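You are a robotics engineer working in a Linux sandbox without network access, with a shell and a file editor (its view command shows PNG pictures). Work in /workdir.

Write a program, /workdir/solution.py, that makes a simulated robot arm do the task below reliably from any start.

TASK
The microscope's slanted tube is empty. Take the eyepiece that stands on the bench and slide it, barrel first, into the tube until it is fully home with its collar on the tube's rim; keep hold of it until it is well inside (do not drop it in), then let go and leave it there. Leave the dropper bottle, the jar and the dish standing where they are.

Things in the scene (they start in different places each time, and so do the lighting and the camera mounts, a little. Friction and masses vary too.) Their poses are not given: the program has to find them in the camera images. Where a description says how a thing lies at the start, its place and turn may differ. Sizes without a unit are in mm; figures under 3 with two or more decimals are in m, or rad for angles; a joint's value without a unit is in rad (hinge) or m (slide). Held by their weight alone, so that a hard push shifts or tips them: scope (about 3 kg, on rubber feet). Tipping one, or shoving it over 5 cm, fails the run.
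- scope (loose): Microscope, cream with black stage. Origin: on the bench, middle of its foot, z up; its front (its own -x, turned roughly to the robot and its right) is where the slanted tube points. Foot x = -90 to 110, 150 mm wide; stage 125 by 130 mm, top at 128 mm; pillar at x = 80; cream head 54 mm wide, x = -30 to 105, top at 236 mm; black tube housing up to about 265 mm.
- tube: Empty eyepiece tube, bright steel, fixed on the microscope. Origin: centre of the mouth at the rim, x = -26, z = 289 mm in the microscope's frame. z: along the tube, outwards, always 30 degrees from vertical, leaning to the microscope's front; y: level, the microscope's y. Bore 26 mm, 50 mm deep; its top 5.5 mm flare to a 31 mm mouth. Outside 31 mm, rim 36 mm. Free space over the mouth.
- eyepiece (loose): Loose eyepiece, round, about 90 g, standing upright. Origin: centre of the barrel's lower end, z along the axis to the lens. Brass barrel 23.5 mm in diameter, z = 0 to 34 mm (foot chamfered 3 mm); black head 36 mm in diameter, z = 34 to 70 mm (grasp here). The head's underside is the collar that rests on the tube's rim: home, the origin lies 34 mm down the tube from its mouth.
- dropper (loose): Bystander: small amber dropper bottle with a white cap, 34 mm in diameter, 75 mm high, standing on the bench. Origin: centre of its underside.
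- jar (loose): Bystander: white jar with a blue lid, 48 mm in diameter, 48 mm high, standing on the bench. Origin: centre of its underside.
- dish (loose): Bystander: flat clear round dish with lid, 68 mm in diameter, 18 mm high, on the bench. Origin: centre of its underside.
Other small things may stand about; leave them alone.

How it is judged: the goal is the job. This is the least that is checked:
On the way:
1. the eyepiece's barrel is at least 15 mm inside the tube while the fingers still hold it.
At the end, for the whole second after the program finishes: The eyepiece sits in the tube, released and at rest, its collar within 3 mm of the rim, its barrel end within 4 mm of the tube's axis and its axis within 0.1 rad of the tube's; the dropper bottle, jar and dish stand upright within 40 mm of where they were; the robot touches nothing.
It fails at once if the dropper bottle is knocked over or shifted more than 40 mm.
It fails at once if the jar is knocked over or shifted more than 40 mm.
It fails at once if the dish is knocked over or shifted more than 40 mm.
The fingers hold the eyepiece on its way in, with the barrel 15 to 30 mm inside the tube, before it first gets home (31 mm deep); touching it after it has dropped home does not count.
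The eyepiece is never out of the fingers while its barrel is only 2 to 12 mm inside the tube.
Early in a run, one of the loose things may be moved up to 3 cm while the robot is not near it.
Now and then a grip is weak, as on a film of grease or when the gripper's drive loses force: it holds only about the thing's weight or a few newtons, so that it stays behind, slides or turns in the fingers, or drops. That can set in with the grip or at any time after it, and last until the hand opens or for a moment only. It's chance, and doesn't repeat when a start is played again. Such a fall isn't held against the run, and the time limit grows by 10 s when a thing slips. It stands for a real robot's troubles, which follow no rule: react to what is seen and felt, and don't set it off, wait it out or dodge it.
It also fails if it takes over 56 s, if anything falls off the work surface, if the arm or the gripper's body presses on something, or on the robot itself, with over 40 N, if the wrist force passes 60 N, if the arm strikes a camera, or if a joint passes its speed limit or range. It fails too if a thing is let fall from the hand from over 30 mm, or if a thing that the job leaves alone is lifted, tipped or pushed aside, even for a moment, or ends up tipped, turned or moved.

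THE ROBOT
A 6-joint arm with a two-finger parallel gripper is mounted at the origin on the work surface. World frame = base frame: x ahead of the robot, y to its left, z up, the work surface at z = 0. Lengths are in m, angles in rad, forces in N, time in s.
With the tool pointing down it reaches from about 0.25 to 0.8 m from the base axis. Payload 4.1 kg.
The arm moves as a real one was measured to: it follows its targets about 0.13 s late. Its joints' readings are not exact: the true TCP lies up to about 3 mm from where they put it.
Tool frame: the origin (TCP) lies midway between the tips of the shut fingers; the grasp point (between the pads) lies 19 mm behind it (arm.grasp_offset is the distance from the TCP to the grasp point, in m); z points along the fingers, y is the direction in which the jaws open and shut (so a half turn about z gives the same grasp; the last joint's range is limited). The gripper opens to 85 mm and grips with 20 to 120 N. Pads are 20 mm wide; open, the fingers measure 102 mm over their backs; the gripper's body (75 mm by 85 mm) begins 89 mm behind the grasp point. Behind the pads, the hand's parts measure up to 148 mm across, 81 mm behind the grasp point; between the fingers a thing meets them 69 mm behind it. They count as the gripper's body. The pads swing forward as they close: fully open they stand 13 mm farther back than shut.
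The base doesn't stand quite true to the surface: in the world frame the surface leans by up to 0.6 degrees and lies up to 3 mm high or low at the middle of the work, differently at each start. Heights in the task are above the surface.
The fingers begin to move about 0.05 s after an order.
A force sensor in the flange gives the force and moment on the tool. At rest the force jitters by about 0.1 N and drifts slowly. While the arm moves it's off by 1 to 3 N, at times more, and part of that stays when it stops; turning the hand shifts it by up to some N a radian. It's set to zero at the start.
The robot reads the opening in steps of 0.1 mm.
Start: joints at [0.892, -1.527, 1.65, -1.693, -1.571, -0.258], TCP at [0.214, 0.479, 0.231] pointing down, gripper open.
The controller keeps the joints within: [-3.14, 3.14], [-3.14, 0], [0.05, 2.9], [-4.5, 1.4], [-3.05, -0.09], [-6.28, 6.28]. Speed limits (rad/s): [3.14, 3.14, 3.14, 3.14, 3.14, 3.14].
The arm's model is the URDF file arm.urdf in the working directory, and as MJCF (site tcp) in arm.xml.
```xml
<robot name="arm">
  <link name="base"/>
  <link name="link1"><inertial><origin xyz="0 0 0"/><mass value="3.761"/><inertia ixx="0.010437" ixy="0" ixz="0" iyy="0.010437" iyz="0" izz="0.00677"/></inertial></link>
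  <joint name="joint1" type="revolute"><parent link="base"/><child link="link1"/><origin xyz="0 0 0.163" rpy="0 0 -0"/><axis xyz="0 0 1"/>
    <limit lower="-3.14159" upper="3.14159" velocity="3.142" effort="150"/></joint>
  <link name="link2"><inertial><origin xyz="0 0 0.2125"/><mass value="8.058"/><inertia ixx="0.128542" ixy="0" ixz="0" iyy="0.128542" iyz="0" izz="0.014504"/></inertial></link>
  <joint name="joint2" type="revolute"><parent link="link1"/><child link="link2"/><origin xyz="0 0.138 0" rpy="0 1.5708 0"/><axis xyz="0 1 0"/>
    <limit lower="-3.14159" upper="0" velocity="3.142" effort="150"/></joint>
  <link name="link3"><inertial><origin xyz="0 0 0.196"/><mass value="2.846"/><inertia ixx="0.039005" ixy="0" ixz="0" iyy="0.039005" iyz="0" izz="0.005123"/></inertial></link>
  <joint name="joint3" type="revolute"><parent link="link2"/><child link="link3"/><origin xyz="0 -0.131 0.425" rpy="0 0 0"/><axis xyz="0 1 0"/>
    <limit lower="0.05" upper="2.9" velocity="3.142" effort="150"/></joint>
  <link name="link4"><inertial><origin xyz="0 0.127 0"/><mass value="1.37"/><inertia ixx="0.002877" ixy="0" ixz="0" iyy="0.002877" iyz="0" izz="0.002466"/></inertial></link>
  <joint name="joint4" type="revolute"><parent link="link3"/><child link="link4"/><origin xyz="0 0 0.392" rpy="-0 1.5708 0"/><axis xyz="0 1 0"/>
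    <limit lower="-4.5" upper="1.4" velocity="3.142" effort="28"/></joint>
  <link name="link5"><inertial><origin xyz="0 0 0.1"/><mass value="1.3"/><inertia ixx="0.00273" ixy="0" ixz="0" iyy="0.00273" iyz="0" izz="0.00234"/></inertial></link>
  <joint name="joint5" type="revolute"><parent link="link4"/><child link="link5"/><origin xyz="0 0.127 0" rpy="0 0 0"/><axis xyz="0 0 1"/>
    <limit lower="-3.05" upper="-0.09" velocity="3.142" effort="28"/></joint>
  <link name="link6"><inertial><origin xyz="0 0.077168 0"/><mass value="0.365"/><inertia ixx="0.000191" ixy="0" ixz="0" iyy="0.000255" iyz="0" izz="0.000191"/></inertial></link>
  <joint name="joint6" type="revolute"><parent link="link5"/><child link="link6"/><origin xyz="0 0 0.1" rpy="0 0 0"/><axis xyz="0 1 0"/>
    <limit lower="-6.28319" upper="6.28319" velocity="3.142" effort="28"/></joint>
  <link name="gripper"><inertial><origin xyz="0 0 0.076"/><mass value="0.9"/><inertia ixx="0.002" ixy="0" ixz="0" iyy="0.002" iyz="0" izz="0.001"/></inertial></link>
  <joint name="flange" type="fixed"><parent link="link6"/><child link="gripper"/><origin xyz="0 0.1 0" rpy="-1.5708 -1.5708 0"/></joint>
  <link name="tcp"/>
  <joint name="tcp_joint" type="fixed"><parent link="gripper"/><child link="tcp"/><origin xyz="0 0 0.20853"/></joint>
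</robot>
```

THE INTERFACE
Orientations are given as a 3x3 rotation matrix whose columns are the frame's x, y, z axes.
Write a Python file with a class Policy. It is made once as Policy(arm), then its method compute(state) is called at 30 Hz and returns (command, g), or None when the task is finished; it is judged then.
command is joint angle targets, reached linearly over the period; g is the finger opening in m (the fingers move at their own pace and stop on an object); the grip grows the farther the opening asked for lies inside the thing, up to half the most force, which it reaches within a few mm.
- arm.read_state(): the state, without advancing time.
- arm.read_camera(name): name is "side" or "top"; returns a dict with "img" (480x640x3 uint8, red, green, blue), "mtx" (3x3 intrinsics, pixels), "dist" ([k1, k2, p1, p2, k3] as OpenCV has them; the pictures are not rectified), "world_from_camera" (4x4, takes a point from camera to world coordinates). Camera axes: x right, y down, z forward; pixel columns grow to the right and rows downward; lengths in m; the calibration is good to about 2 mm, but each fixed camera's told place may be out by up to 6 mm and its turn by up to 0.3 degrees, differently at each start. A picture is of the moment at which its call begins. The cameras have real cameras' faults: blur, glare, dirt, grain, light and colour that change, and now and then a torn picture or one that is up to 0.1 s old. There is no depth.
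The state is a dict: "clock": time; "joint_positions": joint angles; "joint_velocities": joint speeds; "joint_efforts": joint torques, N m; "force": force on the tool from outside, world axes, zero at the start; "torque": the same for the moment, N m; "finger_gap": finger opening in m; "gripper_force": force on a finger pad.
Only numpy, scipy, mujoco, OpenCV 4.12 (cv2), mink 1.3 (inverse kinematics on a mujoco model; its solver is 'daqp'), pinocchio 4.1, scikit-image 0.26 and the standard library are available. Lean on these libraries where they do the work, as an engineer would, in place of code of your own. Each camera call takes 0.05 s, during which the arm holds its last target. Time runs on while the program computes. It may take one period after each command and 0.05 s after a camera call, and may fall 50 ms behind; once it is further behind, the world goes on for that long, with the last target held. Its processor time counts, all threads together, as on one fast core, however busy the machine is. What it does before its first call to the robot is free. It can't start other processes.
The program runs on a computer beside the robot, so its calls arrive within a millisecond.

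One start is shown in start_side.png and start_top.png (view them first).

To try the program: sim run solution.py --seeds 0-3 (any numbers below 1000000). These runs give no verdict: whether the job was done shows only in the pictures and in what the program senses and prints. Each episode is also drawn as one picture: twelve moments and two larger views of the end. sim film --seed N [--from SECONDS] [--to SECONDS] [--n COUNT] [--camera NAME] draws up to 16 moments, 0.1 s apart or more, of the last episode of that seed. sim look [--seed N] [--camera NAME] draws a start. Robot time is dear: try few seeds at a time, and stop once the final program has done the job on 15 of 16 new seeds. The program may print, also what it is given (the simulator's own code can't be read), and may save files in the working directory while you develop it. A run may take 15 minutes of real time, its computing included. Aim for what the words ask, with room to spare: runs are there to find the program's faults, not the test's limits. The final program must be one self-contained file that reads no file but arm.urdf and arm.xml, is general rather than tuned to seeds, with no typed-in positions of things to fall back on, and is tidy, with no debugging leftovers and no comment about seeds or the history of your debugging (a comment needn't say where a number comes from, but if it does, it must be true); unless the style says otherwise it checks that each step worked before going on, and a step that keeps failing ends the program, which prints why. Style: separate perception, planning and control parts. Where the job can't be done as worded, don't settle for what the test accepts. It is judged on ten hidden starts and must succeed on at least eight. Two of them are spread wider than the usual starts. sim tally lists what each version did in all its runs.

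View /workdir/start_side.png

View /workdir/start_top.png

```bash
cd /workdir; ls -la; cat arm.xml; sim --help; nproc; python -V
```

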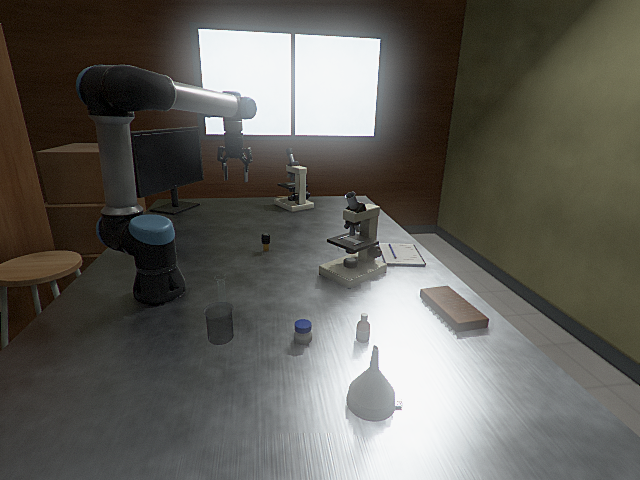

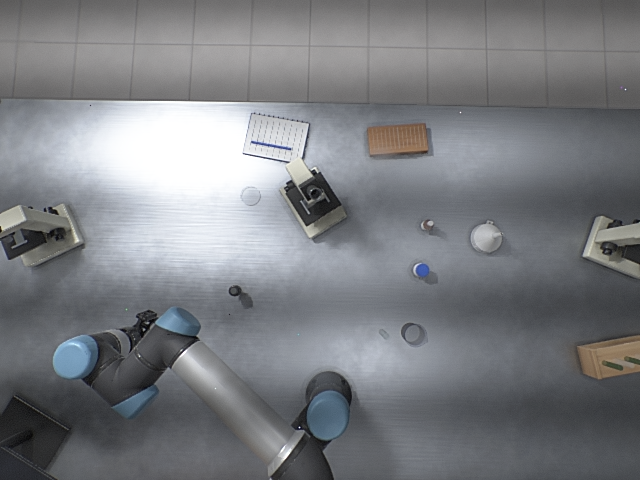

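```text
total 848
drwxr-xr-x  3 agent agent   4096 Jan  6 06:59 .
drwxr-xr-x 23 root  root    4096 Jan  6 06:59 ..
-rw-r--r--  1 agent agent   2854 Jan  1  1970 arm.urdf
-rw-r--r--  1 agent agent   1909 Jan  1  1970 arm.xml
drwxr-xr-x  2 agent agent   4096 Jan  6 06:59 pics
-rw-r--r--  1 agent agent 465527 Jan  1  1970 start_side.png
-rw-r--r--  1 agent agent 377302 Jan  1  1970 start_top.png
<mujoco model="arm">
  <compiler angle="radian" eulerseq="XYZ"/>
  <worldbody>
    <body name="link1" pos="0 0 0.163" euler="0 0 -0">
      <joint name="joint1" axis="0 0 1" range="-3.14159 3.14159" armature="2.92"/>
      <inertial pos="0 0 0" mass="3.761" fullinertia="0.010437 0.010437 0.00677 0 0 0"/>
      <body name="link2" pos="0 0.138 0" euler="0 1.5708 0">
        <joint name="joint2" axis="0 1 0" range="-3.14159 0" armature="2.92"/>
        <inertial pos="0 0 0.2125" mass="8.058" fullinertia="0.128542 0.128542 0.014504 0 0 0"/>
        <body name="link3" pos="0 -0.131 0.425" euler="0 0 0">
          <joint name="joint3" axis="0 1 0" range="0.05 2.9" armature="2.59"/>
          <inertial pos="0 0 0.196" mass="2.846" fullinertia="0.039005 0.039005 0.005123 0 0 0"/>
          <body name="link4" pos="0 0 0.392" euler="-0 1.5708 0">
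            <joint name="joint4" axis="0 1 0" range="-4.5 1.4" armature="0.303"/>
            <inertial pos="0 0.127 0" mass="1.37" fullinertia="0.002877 0.002877 0.002466 0 0 0"/>
            <body name="link5" pos="0 0.127 0" euler="0 0 0">
              <joint name="joint5" axis="0 0 1" range="-3.05 -0.09" armature="0.298"/>
              <inertial pos="0 0 0.1" mass="1.3" fullinertia="0.00273 0.00273 0.00234 0 0 0"/>
              <body name="link6" pos="0 0 0.1" euler="0 0 0">
                <joint name="joint6" axis="0 1 0" range="-6.28319 6.28319" armature="0.292"/>
                <inertial pos="0 0.077168 0" mass="0.365" fullinertia="0.000191 0.000255 0.000191 0 0 0"/>
                <body name="gripper" pos="0 0.1 0" euler="-1.5708 -1.5708 0">
                  <inertial pos="0 0 0.076" mass="0.9" diaginertia="0.002 0.002 0.001"/>
                  <site name="tcp" pos="0 0 0.20853"/>
                </body>
              </body>
            </body>
          </body>
        </body>
      </body>
    </body>
  </worldbody>
</mujoco>usage: sim [-h] {run,look,film,tally} ...

positional arguments:
  {run,look,film,tally}

options:
  -h, --help            show this help message and exit
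4
Python 3.13.15
```

```bash
cd /workdir; for c in run look film tally; do sim $c --help; done; ls pics; python -c "import matplotlib; print(matplotlib.__version__)"; pip list 2>/dev/null
```

```text
usage: sim run [-h] [--seeds SEEDS] [--film] program

positional arguments:
  program

options:
  -h, --help     show this help message and exit
  --seeds SEEDS
  --film
usage: sim look [-h] [--seed SEED] [--camera CAMERA]

options:
  -h, --help       show this help message and exit
  --seed SEED
  --camera CAMERA
usage: sim film [-h] [--seed SEED] [--from START] [--to STOP] [--n N]
                [--camera CAMERA]

options:
  -h, --help       show this help message and exit
  --seed SEED
  --from START
  --to STOP
  --n N
  --camera CAMERA
usage: sim tally [-h] [program]

positional arguments:
  program

options:
  -h, --help  show this help message and exit
Traceback (most recent call last):
  File "<string>", line 1, in <module>
    import matplotlib; print(matplotlib.__version__)
    ^^^^^^^^^^^^^^^^^
ModuleNotFoundError: No module named 'matplotlib'
```

```bash
cd /workdir; for s in 0 1 2 3; do sim look --seed $s; done; ls pics
```

```text
picture: /workdir/pics/look_1.png
picture: /workdir/pics/look_2.png
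picture: /workdir/pics/look_3.png
picture: /workdir/pics/look_4.png
look_1.png
look_2.png
look_3.png
look_4.png
```

View /workdir/pics/look_1.png

View /workdir/pics/look_2.png

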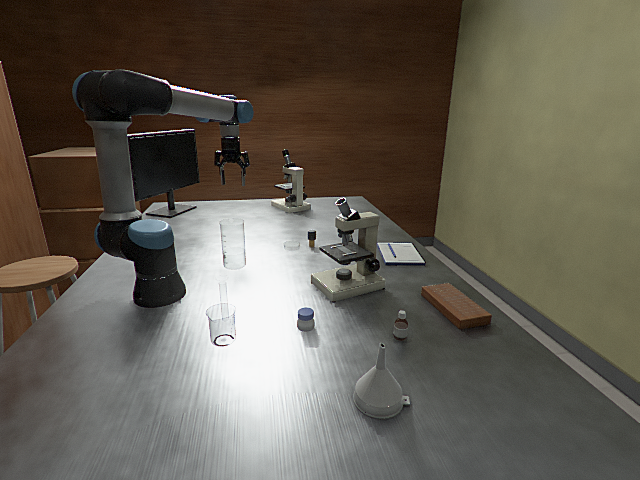

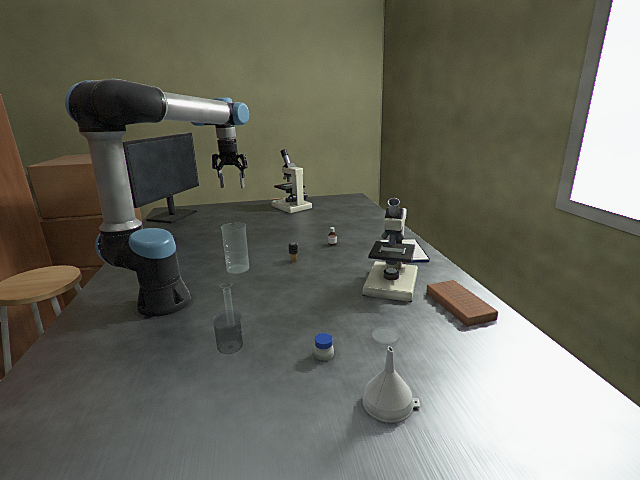

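```bash
cd /workdir; mkdir -p data dev; cat > dev/capture.py <<'E'
import numpy as np, pickle, os, time
class Policy:
    def __init__(s, arm):
        s.arm=arm
    def compute(s, st):
        d={'state':st,'side':[],'top':[]}
        for i in range(4):
            for n in ('side','top'):
                d[n].append(s.arm.read_camera(n))
        k=len([f for f in os.listdir('data') if f.startswith('cap')])
        pickle.dump(d,open(f'data/cap_{time.time_ns()}.pkl','wb'))
        print(st, s.arm.grasp_offset, [a for a in dir(s.arm) if not a.startswith('_')])
        for n in ('side','top'):
            print(n,{k:v for k,v in d[n][0].items() if k!='img'})
        return None
E
time sim run dev/capture.py --seeds 0-3; ls data pics
```

```text
seed 0: ran (1.7 s)
  peaks (forces smoothed over 0.04 s; joint_speed as a share of its limit): {'wrist_N': 0.03, 'joint_speed': 0.0}
  printed:
    {'clock': 0.0, 'joint_positions': array([ 0.8919  , -1.527096,  1.649604, -1.6932  , -1.5708  , -0.258108]), 'joint_velocities': array([ 0.00106436, -0.00048771, -0.0019255 , -0.00131491, -0.00201363,
           -0.00059434]), 'joint_efforts': array([-2.52769239e-02, -2.51063287e+01, -2.29509886e+01, -2.51510962e+00,
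           -1.86661149e-02,  1.46822418e-03]), 'force': array([0., 0., 0.]), 'torque': array([-2.98052229e-05, -4.19369008e-04,  2.53680674e-04]), 'gripper_force': 0.0, 'finger_gap': 0.085442} 0.0188 ['Unreachable', 'grasp_offset', 'read_camera', 'read_state']
    side {'mtx': array([[366.35,   0.  , 321.98],
           [  0.  , 366.46, 233.03],
           [  0.  ,   0.  ,   1.  ]]), 'dist': array([-0.0326 ,  0.03686, -0.00016, -0.00024, -0.01284]), 'world_from_camera': array([[ 0.98302656, -0.05170217,  0.17602744,  0.3031655 ],
           [-0.18329788, -0.317512  ,  0.93036983, -1.07874323],
           [ 0.00778868, -0.94684371, -0.32159963,  0.55053415],
           [ 0.        ,  0.        ,  0.        ,  1.        ]])}
    top {'mtx': array([[391.65,   0.  , 327.07],
           [  0.  , 391.16, 241.83],
           [  0.  ,   0.  ,   1.  ]]), 'dist': array([-0.05285,  0.06207,  0.00023,  0.00036, -0.02104]), 'world_from_camera': array([[-0.00733145, -0.9919116 ,  0.12671873,  0.35658632],
           [-0.99996658,  0.00773062,  0.00265855, -0.01982373],
           [-0.00361666, -0.126695  , -0.99193513,  1.31511402],
           [ 0.        ,  0.        ,  0.        ,  1.        ]])}
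seed 1: ran (1.7 s)
  peaks (forces smoothed over 0.04 s; joint_speed as a share of its limit): {'wrist_N': 0.02, 'joint_speed': 0.0}
  printed:
    {'clock': 0.0, 'joint_positions': array([ 0.8919  , -1.527096,  1.649604, -1.6932  , -1.5708  , -0.258096]), 'joint_velocities': array([-2.40349026e-04,  3.58599706e-04, -1.73137778e-03, -7.54633186e-05,
            2.28736602e-03,  1.39759229e-03]), 'joint_efforts': array([-2.46067655e-01, -2.47084792e+01, -2.29901707e+01, -2.53122489e+00,
           -1.85793624e-02,  3.56576735e-03]), 'force': array([0., 0., 0.]), 'torque': array([0.00486073, 0.0032403 , 0.00183157]), 'gripper_force': 0.0, 'finger_gap': 0.085442} 0.0188 ['Unreachable', 'grasp_offset', 'read_camera', 'read_state']
    side {'mtx': array([[366.35,   0.  , 321.98],
           [  0.  , 366.46, 233.03],
           [  0.  ,   0.  ,   1.  ]]), 'dist': array([-0.0326 ,  0.03686, -0.00016, -0.00024, -0.01284]), 'world_from_camera': array([[ 0.98039382, -0.09811855,  0.17088217,  0.3073528 ],
           [-0.19405772, -0.33026075,  0.92372585, -1.06102144],
           [-0.03419896, -0.93877611, -0.34282626,  0.57022489],
           [ 0.        ,  0.        ,  0.        ,  1.        ]])}
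    top {'mtx': array([[391.65,   0.  , 327.07],
           [  0.  , 391.16, 241.83],
           [  0.  ,   0.  ,   1.  ]]), 'dist': array([-0.05285,  0.06207,  0.00023,  0.00036, -0.02104]), 'world_from_camera': array([[-2.00391435e-02, -9.91606047e-01,  1.27733629e-01,
             3.49904223e-01],
           [-9.99795423e-01,  2.02258355e-02,  1.64536378e-04,
            -1.19975878e-03],
           [-2.74667463e-03, -1.27704200e-01, -9.91808496e-01,
             1.33464625e+00],
           [ 0.00000000e+00,  0.00000000e+00,  0.00000000e+00,
             1.00000000e+00]])}
seed 2: ran (1.7 s)
  peaks (forces smoothed over 0.04 s; joint_speed as a share of its limit): {'wrist_N': 0.02, 'joint_speed': 0.0}
  printed:
    {'clock': 0.0, 'joint_positions': array([ 0.8919  , -1.527096,  1.649604, -1.6932  , -1.5708  , -0.258096]), 'joint_velocities': array([-0.00067126, -0.00106454,  0.00095462,  0.00135592,  0.00066751,
           -0.00143395]), 'joint_efforts': array([ 2.82993185e-02, -2.52088124e+01, -2.29412111e+01, -2.51140857e+00,
           -1.72425227e-02, -2.75300460e-03]), 'force': array([0., 0., 0.]), 'torque': array([-7.46176477e-05,  7.06157186e-04,  5.32508510e-04]), 'gripper_force': 0.0, 'finger_gap': 0.085442} 0.0188 ['Unreachable', 'grasp_offset', 'read_camera', 'read_state']
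    side {'mtx': array([[366.35,   0.  , 321.98],
           [  0.  , 366.46, 233.03],
           [  0.  ,   0.  ,   1.  ]]), 'dist': array([-0.0326 ,  0.03686, -0.00016, -0.00024, -0.01284]), 'world_from_camera': array([[ 0.9805539 , -0.05732095,  0.18769221,  0.29788419],
           [-0.19581257, -0.34958275,  0.91621468, -1.06146501],
           [ 0.01309566, -0.93515037, -0.35400889,  0.58170832],
           [ 0.        ,  0.        ,  0.        ,  1.        ]])}
    top {'mtx': array([[391.65,   0.  , 327.07],
           [  0.  , 391.16, 241.83],
           [  0.  ,   0.  ,   1.  ]]), 'dist': array([-0.05285,  0.06207,  0.00023,  0.00036, -0.02104]), 'world_from_camera': array([[ 0.01446848, -0.99098736,  0.13317179,  0.34792759],
           [-0.99969843, -0.01697977, -0.01774109,  0.00573769],
           [ 0.01984242, -0.13287494, -0.99093417,  1.33809974],
           [ 0.        ,  0.        ,  0.        ,  1.        ]])}
seed 3: ran (1.7 s)
  peaks (forces smoothed over 0.04 s; joint_speed as a share of its limit): {'wrist_N': 0.02, 'joint_speed': 0.0}
  printed:
    {'clock': 0.0, 'joint_positions': array([ 0.8919  , -1.527096,  1.649604, -1.6932  , -1.5708  , -0.258096]), 'joint_velocities': array([-0.00094094,  0.00109451,  0.00046028,  0.00082031, -0.00034847,
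           -0.00115862]), 'joint_efforts': array([ 2.83156612e-01, -2.52934952e+01, -2.29328036e+01, -2.50366915e+00,
           -2.27341690e-04, -6.34821527e-04]), 'force': array([0., 0., 0.]), 'torque': array([-0.00382658,  0.00059935,  0.0029171 ]), 'gripper_force': 0.0, 'finger_gap': 0.085442} 0.0188 ['Unreachable', 'grasp_offset', 'read_camera', 'read_state']
    side {'mtx': array([[366.35,   0.  , 321.98],
           [  0.  , 366.46, 233.03],
           [  0.  ,   0.  ,   1.  ]]), 'dist': array([-0.0326 ,  0.03686, -0.00016, -0.00024, -0.01284]), 'world_from_camera': array([[ 0.98106089, -0.04384451,  0.18867215,  0.27715426],
           [-0.19267841, -0.32078142,  0.927348  , -1.05339202],
           [ 0.0198634 , -0.94613791, -0.323154  ,  0.54699768],
           [ 0.        ,  0.        ,  0.        ,  1.        ]])}
    top {'mtx': array([[391.65,   0.  , 327.07],
           [  0.  , 391.16, 241.83],
           [  0.  ,   0.  ,   1.  ]]), 'dist': array([-0.05285,  0.06207,  0.00023,  0.00036, -0.02104]), 'world_from_camera': array([[ 0.02340588, -0.99353434,  0.11109312,  0.35003245],
           [-0.99967175, -0.02210157,  0.01295793, -0.00562555],
           [-0.01041881, -0.11135995, -0.99372552,  1.33604513],
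           [ 0.        ,  0.        ,  0.        ,  1.        ]])}
4 run
data:
cap_1799218828191613926.pkl
cap_1799218828605722992.pkl
cap_1799218828631397890.pkl
cap_1799218828742679350.pkl

pics:
look_1.png
look_2.png
look_3.png
look_4.png

real	0m6.460s
user	0m0.026s
sys	0m0.004s
```

```bash
cd /workdir; cat > dev/capture.py <<'E'
import numpy as np, pickle, os, time
class Policy:
    def __init__(s, arm):
        s.arm=arm
    def compute(s, st):
        d={'state':st,'side':[],'top':[]}
        for i in range(4):
            for n in ('side','top'):
                d[n].append(s.arm.read_camera(n))
        f=f'data/cap_{time.time_ns()}.pkl'
        pickle.dump(d,open(f,'wb'))
        print(f)
        return None
E
cat > dev/rename.py <<'E'
import sys,re,os
seed=None
for l in sys.stdin:
    m=re.match(r'seed (\d+)',l)
    if m: seed=int(m[1])
    m=re.search(r'data/cap_\d+.pkl',l)
    if m: os.rename(m[0],f'data/s{seed}.pkl')
E
python - <<'E'
import glob,pickle,os
xs={0.3031655:0,0.3073528:1,0.29788419:2,0.27715426:3}
for f in glob.glob('data/cap*'):
    x=pickle.load(open(f,'rb'))['side'][0]['world_from_camera'][0,3]
    s=min(xs,key=lambda k:abs(k-x)); os.rename(f,f'data/s{xs[s]}.pkl')
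E
sim run dev/capture.py --seeds 4-11 | python dev/rename.py; ls data
cat > dev/common.py <<'E'
import numpy as np, cv2, pickle
def load(s): return pickle.load(open(f'/workdir/data/s{s}.pkl','rb'))
def grid(ims,nc):
    while len(ims)%nc: ims.append(np.zeros_like(ims[0]))
    return np.vstack([np.hstack(ims[i:i+nc]) for i in range(0,len(ims),nc)])
def save(n,im): cv2.imwrite(f'/workdir/pics/{n}.png',cv2.cvtColor(np.clip(im,0,255).astype(np.uint8),cv2.COLOR_RGB2BGR))
E
cd dev; python - <<'E'
from common import *
save('tops',grid([load(s)['top'][0]['img'][80:420,100:540] for s in range(12)],4))
save('sides',grid([load(s)['side'][0]['img'][120:440,120:540] for s in range(12)],4))
E
```

View /workdir/pics/tops.png

View /workdir/pics/sides.png

```text
s0.pkl
s1.pkl
s10.pkl
s11.pkl
s2.pkl
s3.pkl
s4.pkl
s5.pkl
s6.pkl
s7.pkl
s8.pkl
s9.pkl
```

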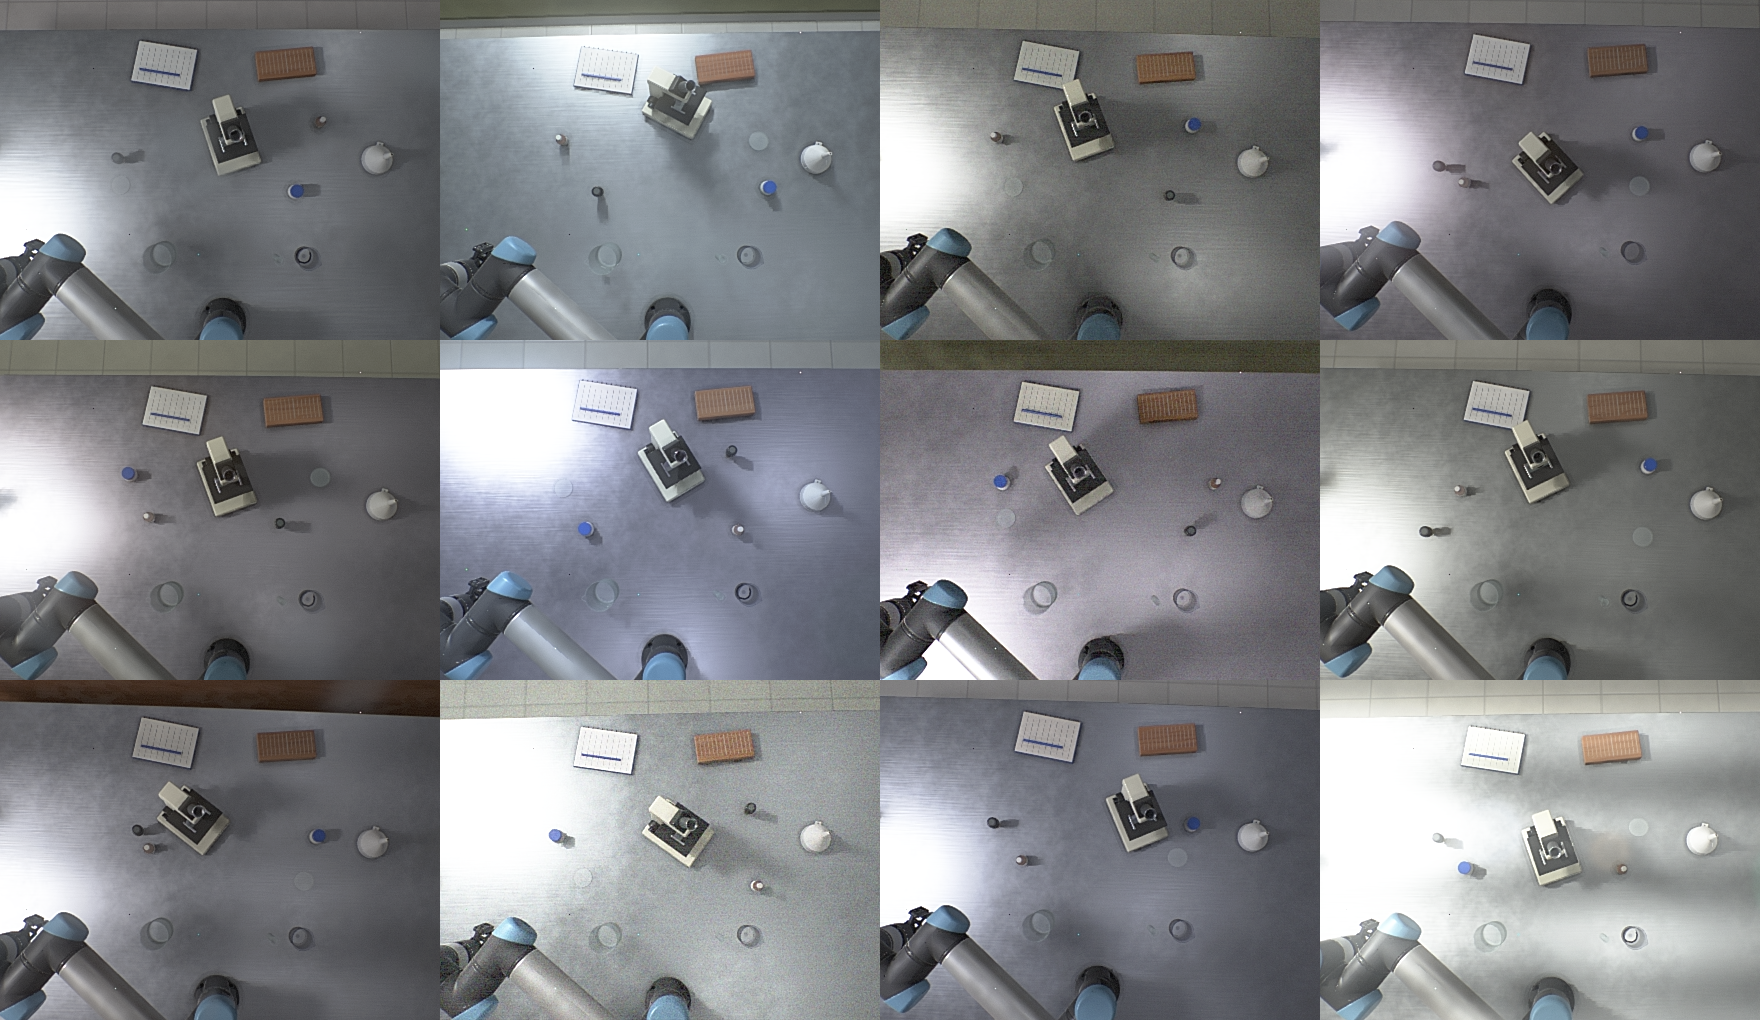

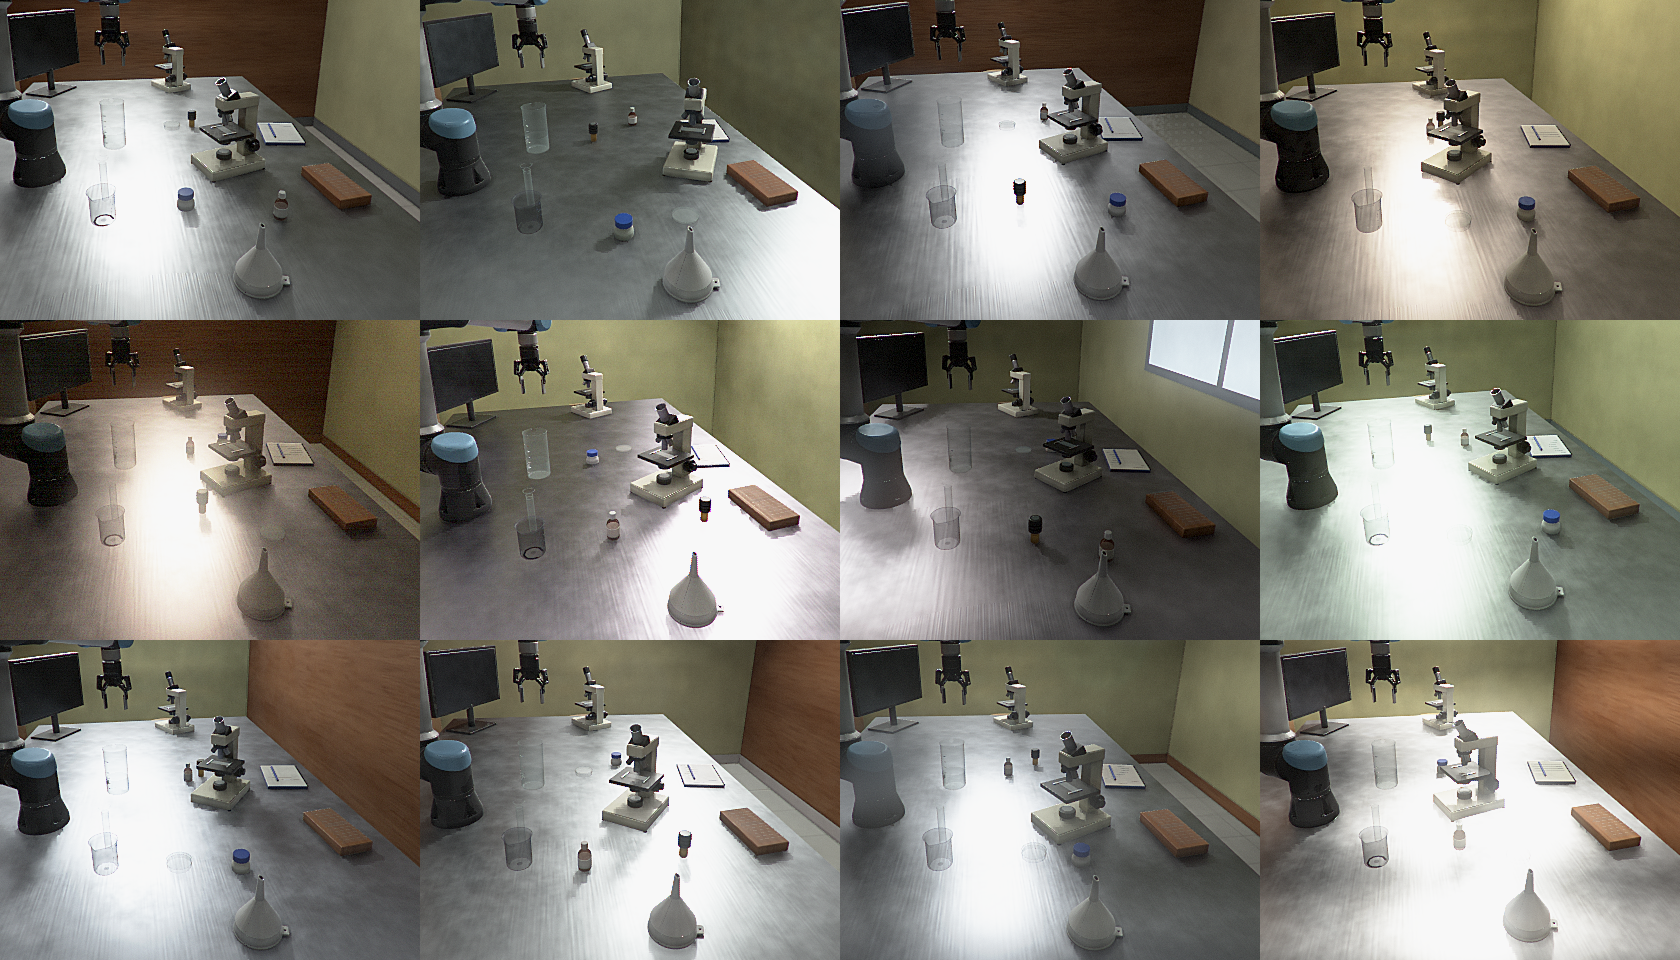

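```bash
cd /workdir/dev; python - <<'E'
from common import *
def avg(s,n): return np.mean([f['img'] for f in load(s)[n]],0)
T={0:(330,215),1:(338,180),5:(330,200),8:(292,220),9:(338,230),11:(332,248)}
S={0:(350,250),1:(392,250),5:(368,250),8:(340,245),9:(338,255),11:(330,250)}
z=lambda im,c,r,k:cv2.resize(im[c[1]-r:c[1]+r,c[0]-r:c[0]+r],None,fx=k,fy=k,interpolation=cv2.INTER_CUBIC)
save('a',grid([z(avg(s,'top'),c,50,6) for s,c in T.items()],3))
save('b',grid([z(avg(s,'side'),c,60,5) for s,c in S.items()],3))
d=load(0)
for n in ('top','side'):
  for s in range(12):
    d=load(s); print(n,s,[round(float(np.std(d[n][i]['img'].astype(float)-d[n][i+1]['img'])),1) for i in range(3)],[round(d[n][i]['img'].mean(),1) for i in range(4)])
E
```

View /workdir/pics/a.png

View /workdir/pics/b.png

```text
top 0 [2.1, 2.1, 2.1] [np.float64(106.8), np.float64(106.8), np.float64(107.8), np.float64(107.6)]
top 1 [2.1, 2.1, 2.1] [np.float64(114.3), np.float64(114.3), np.float64(115.7), np.float64(114.3)]
top 2 [5.8, 5.8, 5.8] [np.float64(108.1), np.float64(106.8), np.float64(106.2), np.float64(107.5)]
top 3 [2.6, 2.6, 2.6] [np.float64(101.6), np.float64(102.0), np.float64(101.9), np.float64(101.8)]
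top 4 [4.1, 4.0, 4.0] [np.float64(105.6), np.float64(103.3), np.float64(102.3), np.float64(103.1)]
top 5 [2.0, 2.0, 2.0] [np.float64(130.8), np.float64(131.2), np.float64(130.1), np.float64(129.5)]
top 6 [7.3, 7.3, 7.3] [np.float64(122.3), np.float64(122.6), np.float64(122.5), np.float64(120.4)]
top 7 [2.2, 2.2, 2.2] [np.float64(113.6), np.float64(113.1), np.float64(114.1), np.float64(112.4)]
top 8 [5.3, 5.6, 5.3] [np.float64(94.1), np.float64(96.6), np.float64(92.8), np.float64(90.3)]
top 9 [8.9, 8.9, 8.9] [np.float64(160.7), np.float64(159.7), np.float64(160.1), np.float64(160.7)]
top 10 [2.5, 2.5, 2.5] [np.float64(112.8), np.float64(112.8), np.float64(112.8), np.float64(113.2)]
top 11 [17.5, 17.0, 17.4] [np.float64(172.3), np.float64(171.1), np.float64(167.6), np.float64(169.3)]
side 0 [3.2, 3.2, 3.2] [np.float64(92.1), np.float64(92.0), np.float64(92.0), np.float64(92.6)]
side 1 [3.5, 3.5, 3.4] [np.float64(102.6), np.float64(102.9), np.float64(103.2), np.float64(103.4)]
side 2 [3.4, 3.4, 3.4] [np.float64(79.7), np.float64(79.6), np.float64(79.7), np.float64(79.3)]
side 3 [3.5, 3.6, 3.5] [np.float64(102.2), np.float64(101.6), np.float64(102.9), np.float64(102.4)]
side 4 [10.1, 10.1, 10.1] [np.float64(77.6), np.float64(77.8), np.float64(77.3), np.float64(77.1)]
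side 5 [4.5, 4.5, 4.5] [np.float64(131.4), np.float64(130.6), np.float64(130.0), np.float64(131.6)]
side 6 [6.1, 6.2, 6.2] [np.float64(101.0), np.float64(101.6), np.float64(100.7), np.float64(99.3)]
side 7 [3.7, 3.7, 3.7] [np.float64(123.0), np.float64(123.2), np.float64(122.9), np.float64(121.3)]
side 8 [3.1, 3.1, 3.1] [np.float64(100.8), np.float64(100.7), np.float64(100.5), np.float64(100.5)]
side 9 [2.9, 2.9, 2.9] [np.float64(107.1), np.float64(107.2), np.float64(106.9), np.float64(106.3)]
side 10 [7.1, 7.1, 7.0] [np.float64(101.7), np.float64(101.8), np.float64(101.1), np.float64(102.3)]
side 11 [18.3, 18.1, 17.6] [np.float64(126.6), np.float64(124.1), np.float64(127.1), np.float64(128.5)]
```

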